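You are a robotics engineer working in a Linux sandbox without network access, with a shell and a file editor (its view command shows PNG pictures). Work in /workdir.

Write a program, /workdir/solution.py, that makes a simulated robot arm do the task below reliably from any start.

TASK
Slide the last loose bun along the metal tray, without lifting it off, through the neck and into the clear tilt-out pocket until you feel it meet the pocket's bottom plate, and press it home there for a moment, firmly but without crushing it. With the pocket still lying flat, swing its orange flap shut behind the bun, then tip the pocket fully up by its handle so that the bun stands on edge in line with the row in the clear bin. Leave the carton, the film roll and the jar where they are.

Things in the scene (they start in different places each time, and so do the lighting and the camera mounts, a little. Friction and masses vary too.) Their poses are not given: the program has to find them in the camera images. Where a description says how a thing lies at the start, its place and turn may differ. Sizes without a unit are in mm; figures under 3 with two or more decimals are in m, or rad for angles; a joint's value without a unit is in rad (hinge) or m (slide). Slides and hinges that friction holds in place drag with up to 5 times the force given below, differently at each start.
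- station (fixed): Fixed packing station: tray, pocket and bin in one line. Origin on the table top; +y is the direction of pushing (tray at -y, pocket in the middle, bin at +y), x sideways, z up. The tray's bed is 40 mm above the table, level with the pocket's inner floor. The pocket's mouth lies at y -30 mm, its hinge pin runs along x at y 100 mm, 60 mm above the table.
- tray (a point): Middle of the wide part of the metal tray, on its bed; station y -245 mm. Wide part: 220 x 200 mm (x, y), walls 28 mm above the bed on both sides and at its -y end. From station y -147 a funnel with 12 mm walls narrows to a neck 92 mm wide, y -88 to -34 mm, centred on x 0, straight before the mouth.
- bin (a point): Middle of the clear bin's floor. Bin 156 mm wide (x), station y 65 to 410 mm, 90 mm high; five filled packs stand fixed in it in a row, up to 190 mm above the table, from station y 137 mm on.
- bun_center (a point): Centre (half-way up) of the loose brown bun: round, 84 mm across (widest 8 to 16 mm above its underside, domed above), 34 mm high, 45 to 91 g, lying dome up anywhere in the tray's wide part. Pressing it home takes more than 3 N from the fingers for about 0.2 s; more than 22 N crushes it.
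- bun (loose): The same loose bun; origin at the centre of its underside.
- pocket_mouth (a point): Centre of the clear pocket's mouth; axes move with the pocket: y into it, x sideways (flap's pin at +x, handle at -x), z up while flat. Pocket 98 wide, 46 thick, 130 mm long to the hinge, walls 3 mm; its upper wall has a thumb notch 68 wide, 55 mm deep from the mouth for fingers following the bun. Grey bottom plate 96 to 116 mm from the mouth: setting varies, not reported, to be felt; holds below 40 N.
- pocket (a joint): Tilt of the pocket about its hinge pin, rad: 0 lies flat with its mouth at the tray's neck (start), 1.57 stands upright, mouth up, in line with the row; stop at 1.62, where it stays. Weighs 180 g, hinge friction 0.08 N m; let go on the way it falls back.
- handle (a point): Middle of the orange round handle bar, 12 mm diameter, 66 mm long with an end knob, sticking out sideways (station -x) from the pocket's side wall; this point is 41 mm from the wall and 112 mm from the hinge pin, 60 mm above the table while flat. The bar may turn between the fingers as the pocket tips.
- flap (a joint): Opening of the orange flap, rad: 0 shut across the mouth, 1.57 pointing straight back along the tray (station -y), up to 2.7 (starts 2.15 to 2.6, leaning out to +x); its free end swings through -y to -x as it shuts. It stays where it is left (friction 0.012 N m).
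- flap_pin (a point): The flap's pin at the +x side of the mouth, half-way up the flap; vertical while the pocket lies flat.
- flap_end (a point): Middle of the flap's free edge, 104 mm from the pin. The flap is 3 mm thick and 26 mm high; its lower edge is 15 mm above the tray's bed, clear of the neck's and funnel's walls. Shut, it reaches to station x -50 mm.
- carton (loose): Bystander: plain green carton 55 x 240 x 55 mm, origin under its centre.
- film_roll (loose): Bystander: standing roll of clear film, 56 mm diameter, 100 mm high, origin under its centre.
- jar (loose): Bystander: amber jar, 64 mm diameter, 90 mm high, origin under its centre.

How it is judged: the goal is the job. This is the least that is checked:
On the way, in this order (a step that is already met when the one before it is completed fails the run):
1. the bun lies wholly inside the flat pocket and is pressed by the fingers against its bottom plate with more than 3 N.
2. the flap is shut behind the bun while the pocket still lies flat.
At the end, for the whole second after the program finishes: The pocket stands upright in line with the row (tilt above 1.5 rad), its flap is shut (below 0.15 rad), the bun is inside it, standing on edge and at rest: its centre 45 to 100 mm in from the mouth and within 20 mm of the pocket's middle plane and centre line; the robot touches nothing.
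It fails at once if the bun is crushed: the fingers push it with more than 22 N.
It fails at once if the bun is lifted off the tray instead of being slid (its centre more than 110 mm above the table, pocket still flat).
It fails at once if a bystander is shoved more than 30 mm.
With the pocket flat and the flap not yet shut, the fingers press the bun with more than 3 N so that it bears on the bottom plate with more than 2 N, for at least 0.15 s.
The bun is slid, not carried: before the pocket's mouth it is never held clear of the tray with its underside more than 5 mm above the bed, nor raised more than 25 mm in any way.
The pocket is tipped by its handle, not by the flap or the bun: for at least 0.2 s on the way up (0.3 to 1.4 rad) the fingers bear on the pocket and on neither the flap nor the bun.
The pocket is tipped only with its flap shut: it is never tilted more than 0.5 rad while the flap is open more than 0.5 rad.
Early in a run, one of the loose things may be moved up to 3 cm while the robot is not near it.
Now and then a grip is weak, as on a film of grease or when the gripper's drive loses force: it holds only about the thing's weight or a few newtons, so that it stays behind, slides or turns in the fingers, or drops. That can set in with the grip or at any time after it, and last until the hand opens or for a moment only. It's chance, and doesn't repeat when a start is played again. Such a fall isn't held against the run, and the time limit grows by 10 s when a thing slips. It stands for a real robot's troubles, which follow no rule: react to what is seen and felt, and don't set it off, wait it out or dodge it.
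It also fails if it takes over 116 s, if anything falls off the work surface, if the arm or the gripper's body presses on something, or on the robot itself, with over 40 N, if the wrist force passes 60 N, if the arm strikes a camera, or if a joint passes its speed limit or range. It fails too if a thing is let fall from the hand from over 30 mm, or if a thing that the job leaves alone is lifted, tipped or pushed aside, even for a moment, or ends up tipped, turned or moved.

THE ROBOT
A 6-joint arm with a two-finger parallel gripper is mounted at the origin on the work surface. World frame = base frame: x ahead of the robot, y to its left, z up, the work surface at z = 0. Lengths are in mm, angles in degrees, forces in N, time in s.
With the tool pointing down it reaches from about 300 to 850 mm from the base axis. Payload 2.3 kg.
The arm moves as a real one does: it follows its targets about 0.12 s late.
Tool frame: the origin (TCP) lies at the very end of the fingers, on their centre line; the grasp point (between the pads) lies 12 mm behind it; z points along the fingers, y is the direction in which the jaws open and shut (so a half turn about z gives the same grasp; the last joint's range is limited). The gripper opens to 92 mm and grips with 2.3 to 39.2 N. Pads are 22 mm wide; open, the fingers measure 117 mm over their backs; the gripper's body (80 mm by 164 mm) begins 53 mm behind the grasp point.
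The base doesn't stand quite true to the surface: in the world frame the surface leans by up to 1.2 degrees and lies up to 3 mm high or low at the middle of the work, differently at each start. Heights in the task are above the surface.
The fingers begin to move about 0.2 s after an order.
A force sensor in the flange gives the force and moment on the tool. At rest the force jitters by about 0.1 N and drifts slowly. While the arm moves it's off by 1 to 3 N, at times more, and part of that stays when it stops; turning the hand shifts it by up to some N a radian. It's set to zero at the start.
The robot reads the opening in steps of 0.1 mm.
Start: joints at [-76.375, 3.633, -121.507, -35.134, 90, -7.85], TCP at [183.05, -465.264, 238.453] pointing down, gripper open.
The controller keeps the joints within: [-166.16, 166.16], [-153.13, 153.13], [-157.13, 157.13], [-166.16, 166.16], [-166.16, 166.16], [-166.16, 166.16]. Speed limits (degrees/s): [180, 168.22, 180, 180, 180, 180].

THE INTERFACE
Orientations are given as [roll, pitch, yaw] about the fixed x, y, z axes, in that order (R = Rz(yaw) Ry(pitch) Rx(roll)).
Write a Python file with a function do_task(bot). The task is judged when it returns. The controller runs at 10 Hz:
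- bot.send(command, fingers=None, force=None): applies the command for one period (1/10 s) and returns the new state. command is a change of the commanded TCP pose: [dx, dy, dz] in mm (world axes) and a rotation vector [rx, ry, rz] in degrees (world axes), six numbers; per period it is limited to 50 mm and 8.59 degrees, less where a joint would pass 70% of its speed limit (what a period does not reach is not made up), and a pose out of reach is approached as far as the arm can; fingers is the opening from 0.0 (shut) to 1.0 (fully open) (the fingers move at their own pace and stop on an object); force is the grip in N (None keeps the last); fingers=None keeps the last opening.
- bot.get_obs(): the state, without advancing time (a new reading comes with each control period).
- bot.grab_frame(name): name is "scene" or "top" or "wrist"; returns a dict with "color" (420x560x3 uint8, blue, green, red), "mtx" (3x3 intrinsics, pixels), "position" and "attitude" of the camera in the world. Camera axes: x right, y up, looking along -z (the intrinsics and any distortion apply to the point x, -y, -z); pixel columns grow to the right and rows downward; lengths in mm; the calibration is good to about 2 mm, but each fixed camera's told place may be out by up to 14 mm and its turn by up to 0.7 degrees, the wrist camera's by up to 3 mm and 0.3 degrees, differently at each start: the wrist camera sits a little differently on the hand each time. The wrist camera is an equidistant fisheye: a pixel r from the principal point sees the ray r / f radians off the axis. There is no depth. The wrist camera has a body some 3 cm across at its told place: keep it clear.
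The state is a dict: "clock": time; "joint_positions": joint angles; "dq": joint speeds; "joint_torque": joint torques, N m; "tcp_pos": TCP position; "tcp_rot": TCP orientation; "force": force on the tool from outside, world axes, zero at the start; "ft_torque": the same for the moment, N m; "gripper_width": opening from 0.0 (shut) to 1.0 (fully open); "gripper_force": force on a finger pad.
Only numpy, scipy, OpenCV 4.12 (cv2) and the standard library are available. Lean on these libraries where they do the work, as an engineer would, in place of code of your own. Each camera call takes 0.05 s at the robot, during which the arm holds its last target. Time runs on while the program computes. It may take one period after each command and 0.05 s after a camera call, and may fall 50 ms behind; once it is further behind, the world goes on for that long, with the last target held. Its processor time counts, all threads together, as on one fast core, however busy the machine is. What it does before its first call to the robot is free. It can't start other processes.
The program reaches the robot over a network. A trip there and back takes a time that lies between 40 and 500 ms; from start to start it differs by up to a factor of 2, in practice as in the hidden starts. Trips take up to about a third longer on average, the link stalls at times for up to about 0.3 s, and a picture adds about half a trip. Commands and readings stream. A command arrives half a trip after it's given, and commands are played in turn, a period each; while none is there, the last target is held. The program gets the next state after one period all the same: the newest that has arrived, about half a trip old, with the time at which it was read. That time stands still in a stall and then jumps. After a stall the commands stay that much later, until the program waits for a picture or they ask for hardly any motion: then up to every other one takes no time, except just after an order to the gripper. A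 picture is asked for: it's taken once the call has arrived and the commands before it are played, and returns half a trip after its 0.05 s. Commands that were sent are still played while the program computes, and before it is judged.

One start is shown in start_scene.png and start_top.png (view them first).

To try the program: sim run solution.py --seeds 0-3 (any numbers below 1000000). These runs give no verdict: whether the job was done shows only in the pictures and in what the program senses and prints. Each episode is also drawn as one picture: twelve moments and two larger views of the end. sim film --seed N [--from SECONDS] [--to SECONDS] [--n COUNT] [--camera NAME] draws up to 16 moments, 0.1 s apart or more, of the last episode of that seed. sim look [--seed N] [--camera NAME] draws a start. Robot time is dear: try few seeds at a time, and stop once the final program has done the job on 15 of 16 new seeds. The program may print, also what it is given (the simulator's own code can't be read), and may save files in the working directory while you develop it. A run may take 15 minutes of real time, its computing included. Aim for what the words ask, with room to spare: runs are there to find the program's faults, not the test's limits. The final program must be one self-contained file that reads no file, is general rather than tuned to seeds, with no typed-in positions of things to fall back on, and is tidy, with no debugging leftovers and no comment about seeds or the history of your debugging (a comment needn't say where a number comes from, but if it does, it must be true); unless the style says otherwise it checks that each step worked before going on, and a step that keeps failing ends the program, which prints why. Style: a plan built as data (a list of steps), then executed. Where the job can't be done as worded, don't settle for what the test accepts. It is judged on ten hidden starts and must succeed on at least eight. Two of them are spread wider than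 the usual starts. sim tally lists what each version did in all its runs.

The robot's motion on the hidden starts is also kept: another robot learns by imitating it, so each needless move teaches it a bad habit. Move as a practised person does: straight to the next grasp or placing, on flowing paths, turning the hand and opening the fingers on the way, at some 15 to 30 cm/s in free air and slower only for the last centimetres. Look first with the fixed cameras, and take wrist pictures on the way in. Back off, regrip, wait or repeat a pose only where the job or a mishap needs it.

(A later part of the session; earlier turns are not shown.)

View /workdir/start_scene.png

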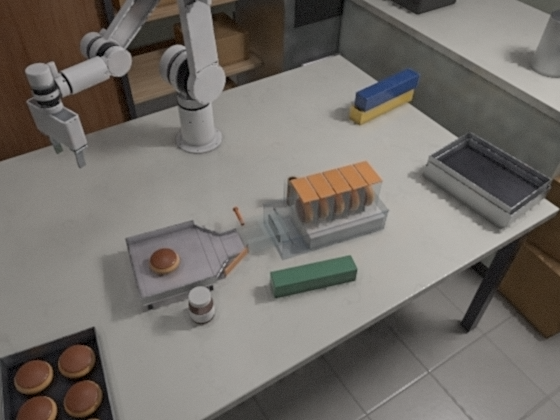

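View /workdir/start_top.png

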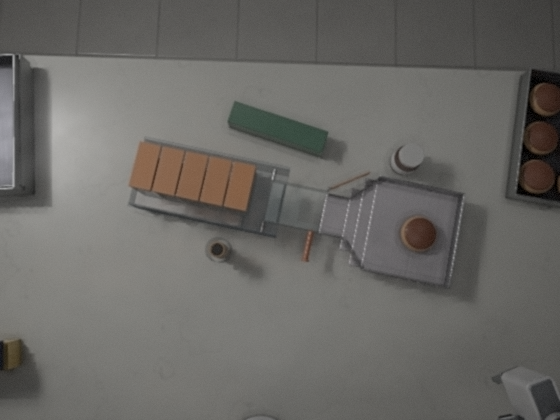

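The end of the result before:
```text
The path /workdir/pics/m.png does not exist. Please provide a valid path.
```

```bash
cd /workdir; python3 -c "
import cv2,glob,numpy as np
I=[cv2.imread('pics/look_%d.png'%i)[70:320,0:520] for i in range(2,32)]
cv2.imwrite('pics/m.png',cv2.resize(np.vstack([np.hstack(I[i:i+5]) for i in range(0,30,5)]),None,fx=.75,fy=.75,interpolation=cv2.INTER_AREA))"
(cat lib.py; cat <<'E'
import pickle
def do_task(bot):
    fr={n:bot.grab_frame(n) for n in('top','scene','wrist')}
    o,R,_=coarse(Cam(fr['top']));sy=np.degrees(np.arctan2(R[1,0],R[0,0]))
    ob=bot.get_obs();cur=np.r_[ob['tcp_pos'],ob['tcp_rot'][2]]
    W=[]
    for x,y,z,yaw in[(-60,-290,220,-90),(0,-290,130,-90),(0,-130,130,-90),(0,-20,120,-90),(-90,-12,120,0),(-150,-100,200,0),(0,-100,160,0),(-60,100,260,0)]:
        g=np.r_[o+R@[x,y],z,yaw+sy];n=int(max(np.linalg.norm((g-cur)[:3])/20,abs(g-cur)[3]/6))+1
        d=(g-cur)/n
        for i in range(n):bot.send([*d[:3],0,0,d[3]],fingers=0.55 if y<-200 else .28)
        for i in range(3):bot.send([0]*6)
        cur=g;f=bot.grab_frame('wrist');f['obs']=bot.get_obs();W.append(f);print(g.round(1),f['obs']['tcp_pos'].round(1),f['obs']['tcp_rot'].round(2),f['obs']['force'].round(1))
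    fr['W']=W
    pickle.dump(fr,open('/workdir/d/sv%d.pkl'%int(o[0]),'wb'))
E
) > sv.py; sim run sv.py --seeds 0-1; ls d; python3 -c "
import cv2,glob,numpy as np,pickle
for k,f in enumerate(sorted(glob.glob('d/sv*'))):
  F=pickle.load(open(f,'rb'));I=[w['color'] for w in F['W']]+[F['wrist']['color']]
  cv2.imwrite('pics/w%d.png'%k,np.vstack([np.hstack(I[i:i+3]) for i in (0,3,6)]))"
```

View /workdir/pics/m.png

View /workdir/pics/w0.png

View /workdir/pics/w1.png

```text
seed 0: ran (16.29 s)
  peaks (forces smoothed over 0.04 s; joint_speed as a share of its limit): {'wrist_N': 1.1, 'joint_speed': 0.31}
  printed:
    [ 455.3 -310.   220.  -102.9] [ 455.4 -310.5  221.1] [-1.7994e+02 -3.0000e-02 -1.0294e+02] [ 3.7 -2.2 -0.2]
    [ 513.8 -323.5  130.  -102.9] [ 513.8 -324.4  132.9] [-1.7982e+02 -9.0000e-02 -1.0298e+02] [ 3.7 -2.  -0.5]
    [ 549.6 -167.5  130.  -102.9] [ 549.5 -167.8  130.7] [-1.7999e+02  2.0000e-02 -1.0295e+02] [ 4.1 -2.  -0.4]
    [ 574.3  -60.3  120.  -102.9] [574.  -60.7 119.9] [ 179.93   -0.   -102.94] [ 4.2 -1.9 -0.7]
    [488.3 -32.4 120.  -12.9] [489.  -33.3 121. ] [ 1.800e+02 -7.000e-02 -1.299e+01] [-7.1 -2.6  0.1]
    [ 410.2 -104.7  200.   -12.9] [ 410.1 -104.5  198.4] [-179.94    0.27  -12.88] [-7.4 -1.6 -0.2]
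    [ 556.3 -138.3  160.   -12.9] [ 555.6 -138.7  161.7] [ 1.7999e+02 -8.0000e-02 -1.2960e+01] [-6.8 -2.3  0.2]
    [542.7  70.1 260.  -12.9] [542.9  69.7 260.6] [180.    -0.   -12.94] [-7.3 -2.  -0.5]
seed 1: ran (17.41 s)
  peaks (forces smoothed over 0.04 s; joint_speed as a share of its limit): {'wrist_N': 1.12, 'joint_speed': 0.33}
  printed:
    [ 534.9 -316.8  220.   -78.3] [ 534.8 -316.7  220.9] [-1.7995e+02 -6.0000e-02 -7.8330e+01] [-1.2 -0.2  0. ]
    [ 593.6 -304.7  130.   -78.3] [ 593.8 -305.3  132.3] [-1.7987e+02 -1.3000e-01 -7.8380e+01] [-0.8 -0.3 -0. ]
    [ 561.3 -148.   130.   -78.3] [ 561.4 -147.9  129.9] [ 1.800e+02  2.000e-02 -7.834e+01] [-0.4 -0.2  0.3]
    [539.1 -40.3 120.  -78.3] [539.1 -40.2 120.3] [-179.98    0.    -78.34] [-0.5 -0.2  0.2]
    [449.3 -50.6 120.   11.7] [449.9 -50.9 120.3] [ 1.7998e+02 -4.0000e-02  1.1630e+01] [ 2.2  6.7 -0.1]
    [ 408.3 -148.9  200.    11.7] [ 408.  -149.   198.9] [-1.7991e+02  1.3000e-01  1.1640e+01] [1.6 6.5 0.5]
    [ 555.2 -118.6  160.    11.7] [ 554.8 -118.2  161.3] [ 1.7995e+02 -8.0000e-02  1.1690e+01] [ 1.5  7.2 -0.2]
    [456.1  65.1 260.   11.7] [456.1  65.1 258.9] [-1.7996e+02  1.5000e-01  1.1650e+01] [ 1.2  6.9 -0. ]
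seed 0 drawn, picture: /workdir/pics/film_10_0.png
seed 1 drawn, picture: /workdir/pics/film_10_1.png
2 run
start0.pkl
start1.pkl
start2.pkl
start3.pkl
start4.pkl
start5.pkl
start6.pkl
start7.pkl
sv535.pkl
sv578.pkl
```

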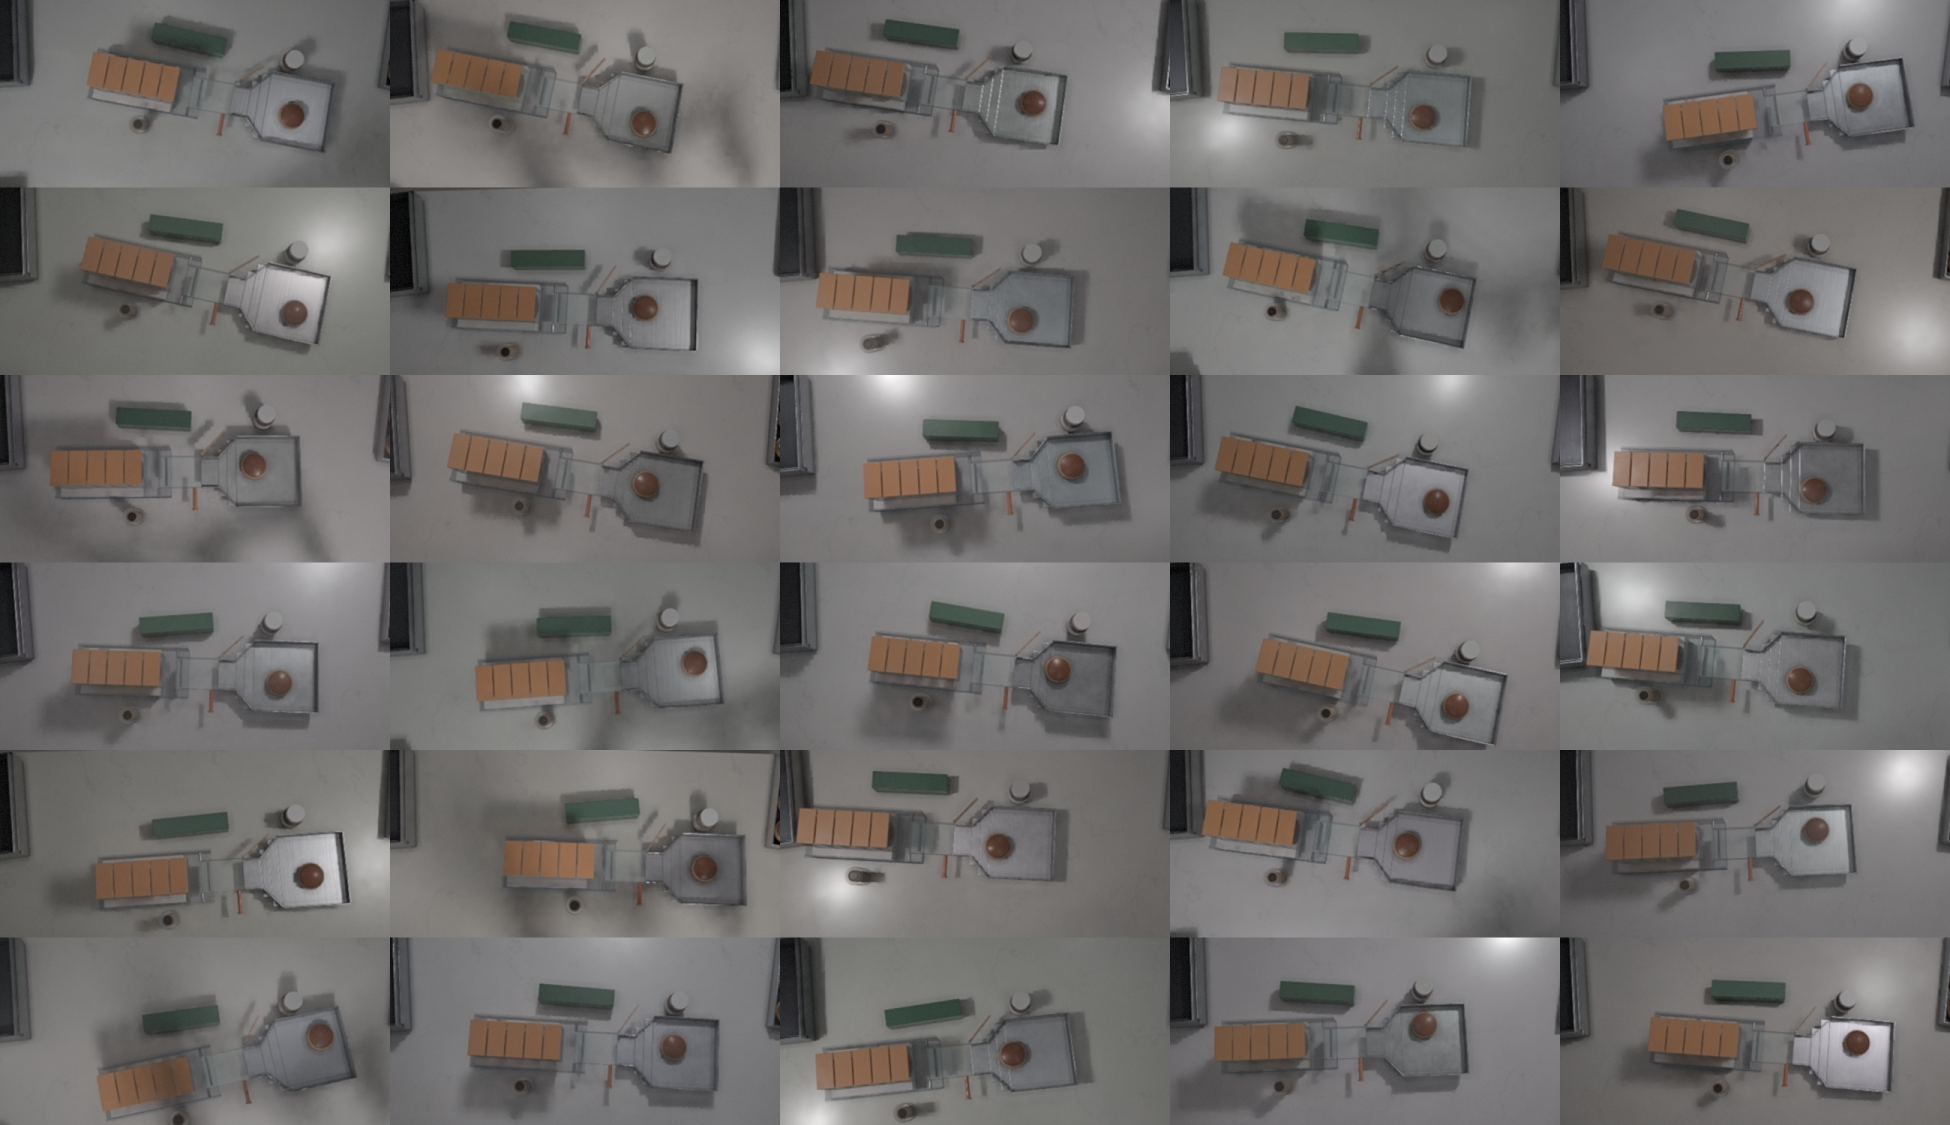

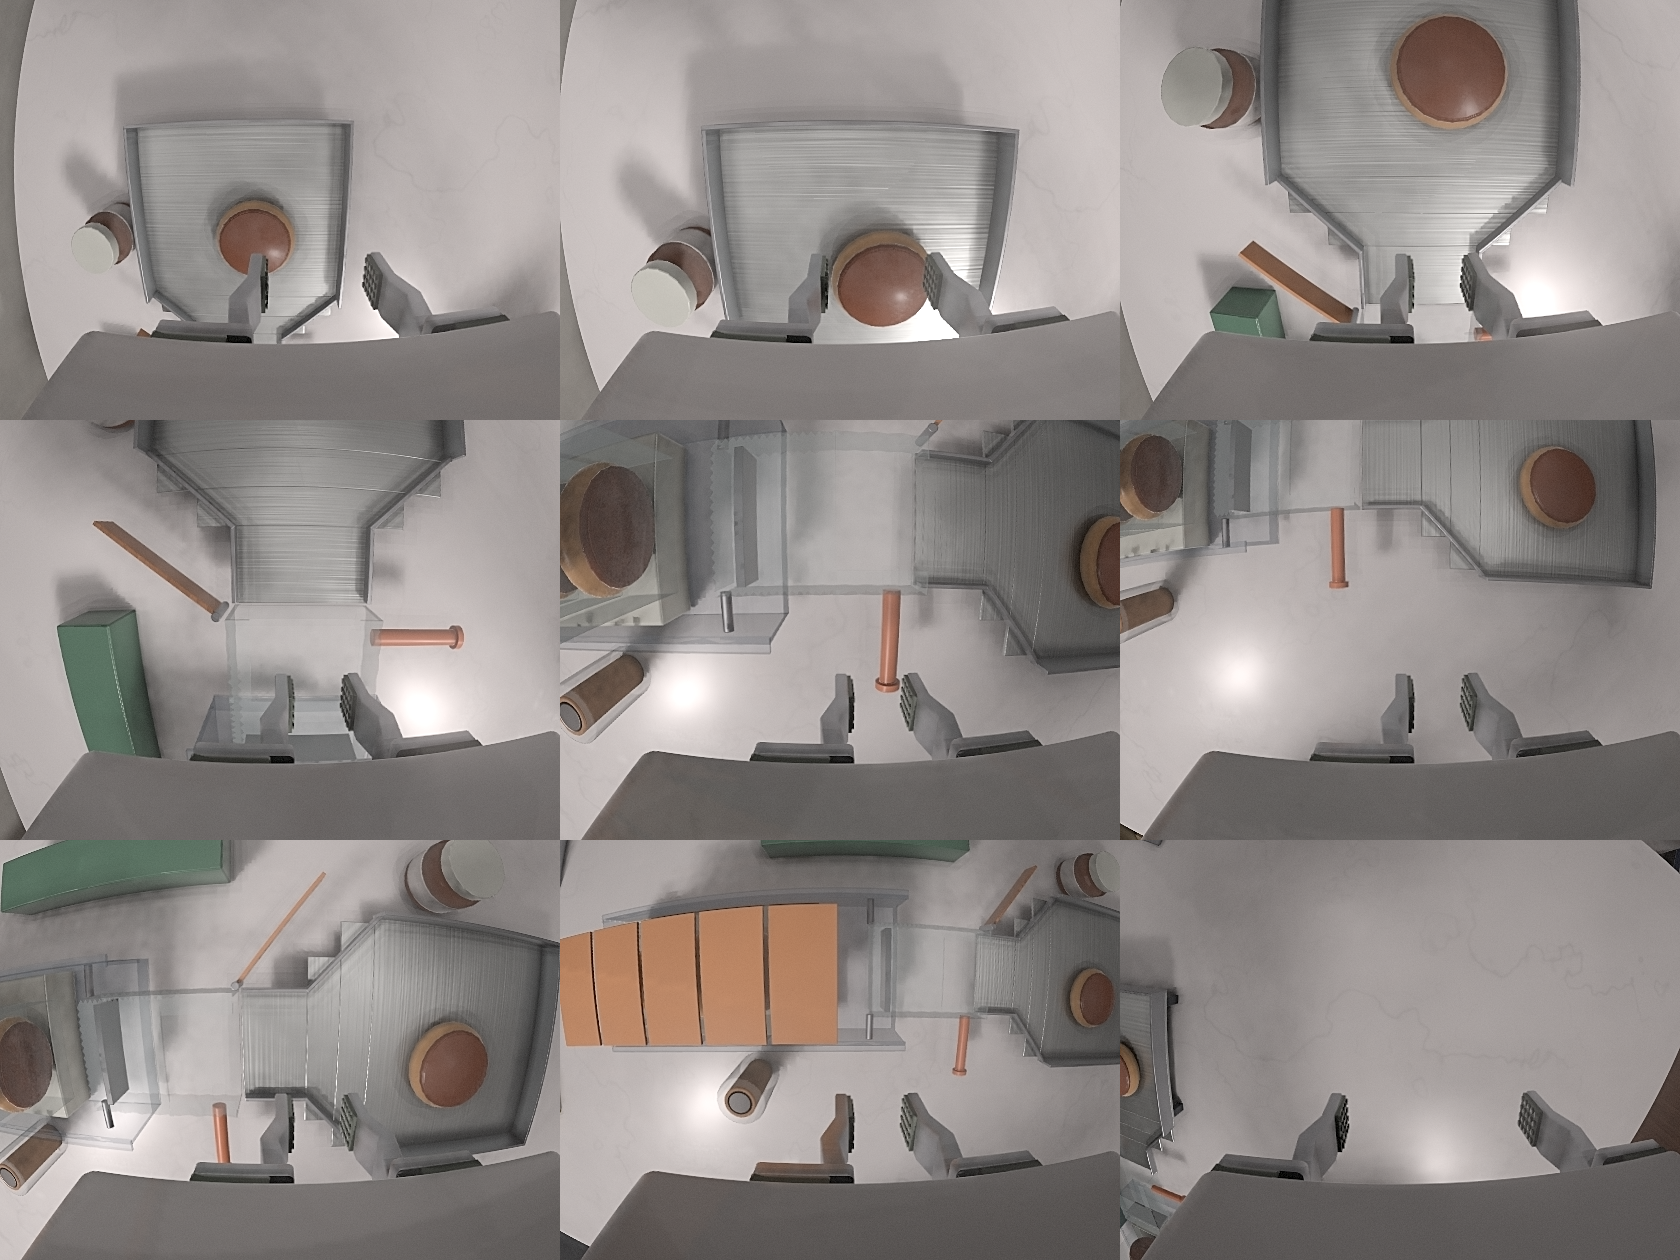

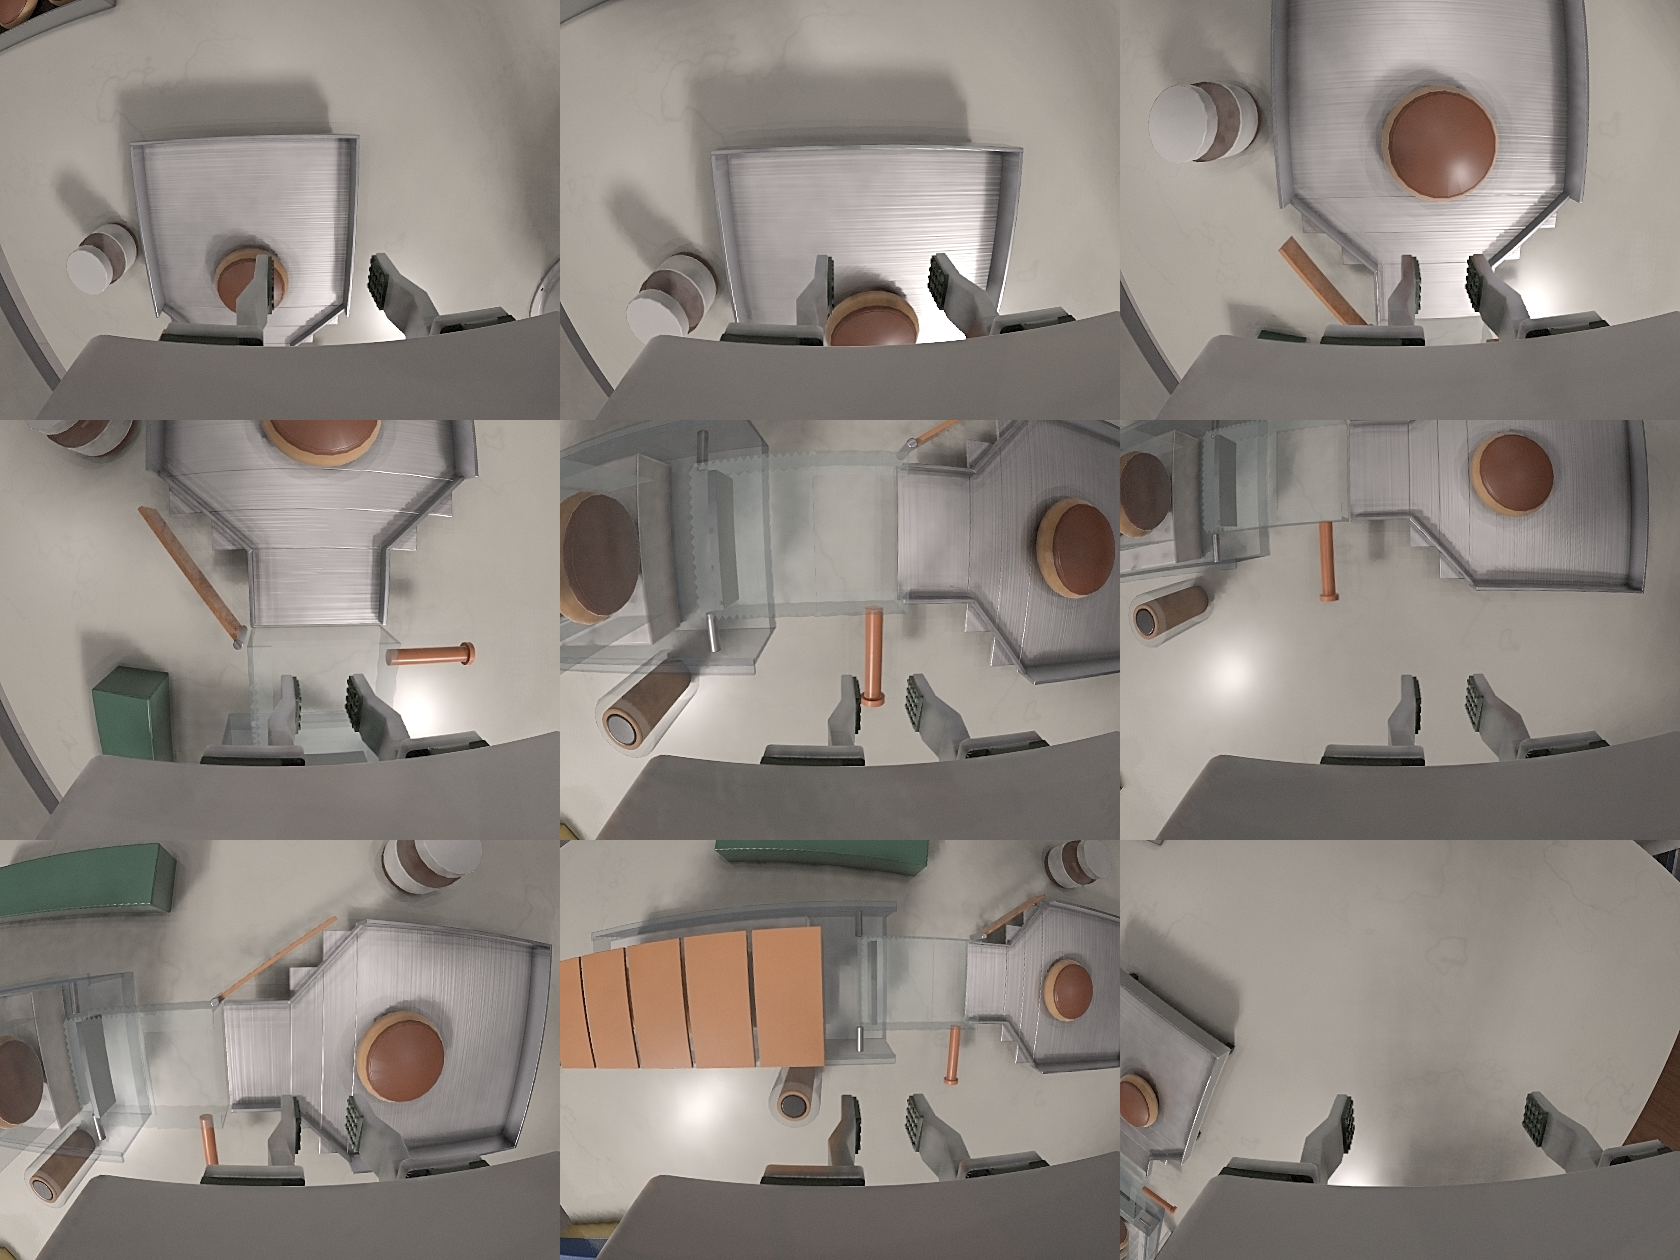

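```bash
cd /workdir; python3 -c "
import cv2,glob,numpy as np,pickle
F=pickle.load(open('d/sv578.pkl','rb'));I=[w['color'] for w in F['W']]
z=lambda a:cv2.resize(a,None,fx=3,fy=3,interpolation=cv2.INTER_CUBIC)
cv2.imwrite('pics/z.png',np.vstack([np.hstack([z(I[0][110:360,100:380]),z(I[3][30:280,130:490])]),np.hstack([z(I[4][0:300,200:480]),z(I[6][50:350,195:555])])]))"
```

View /workdir/pics/z.png

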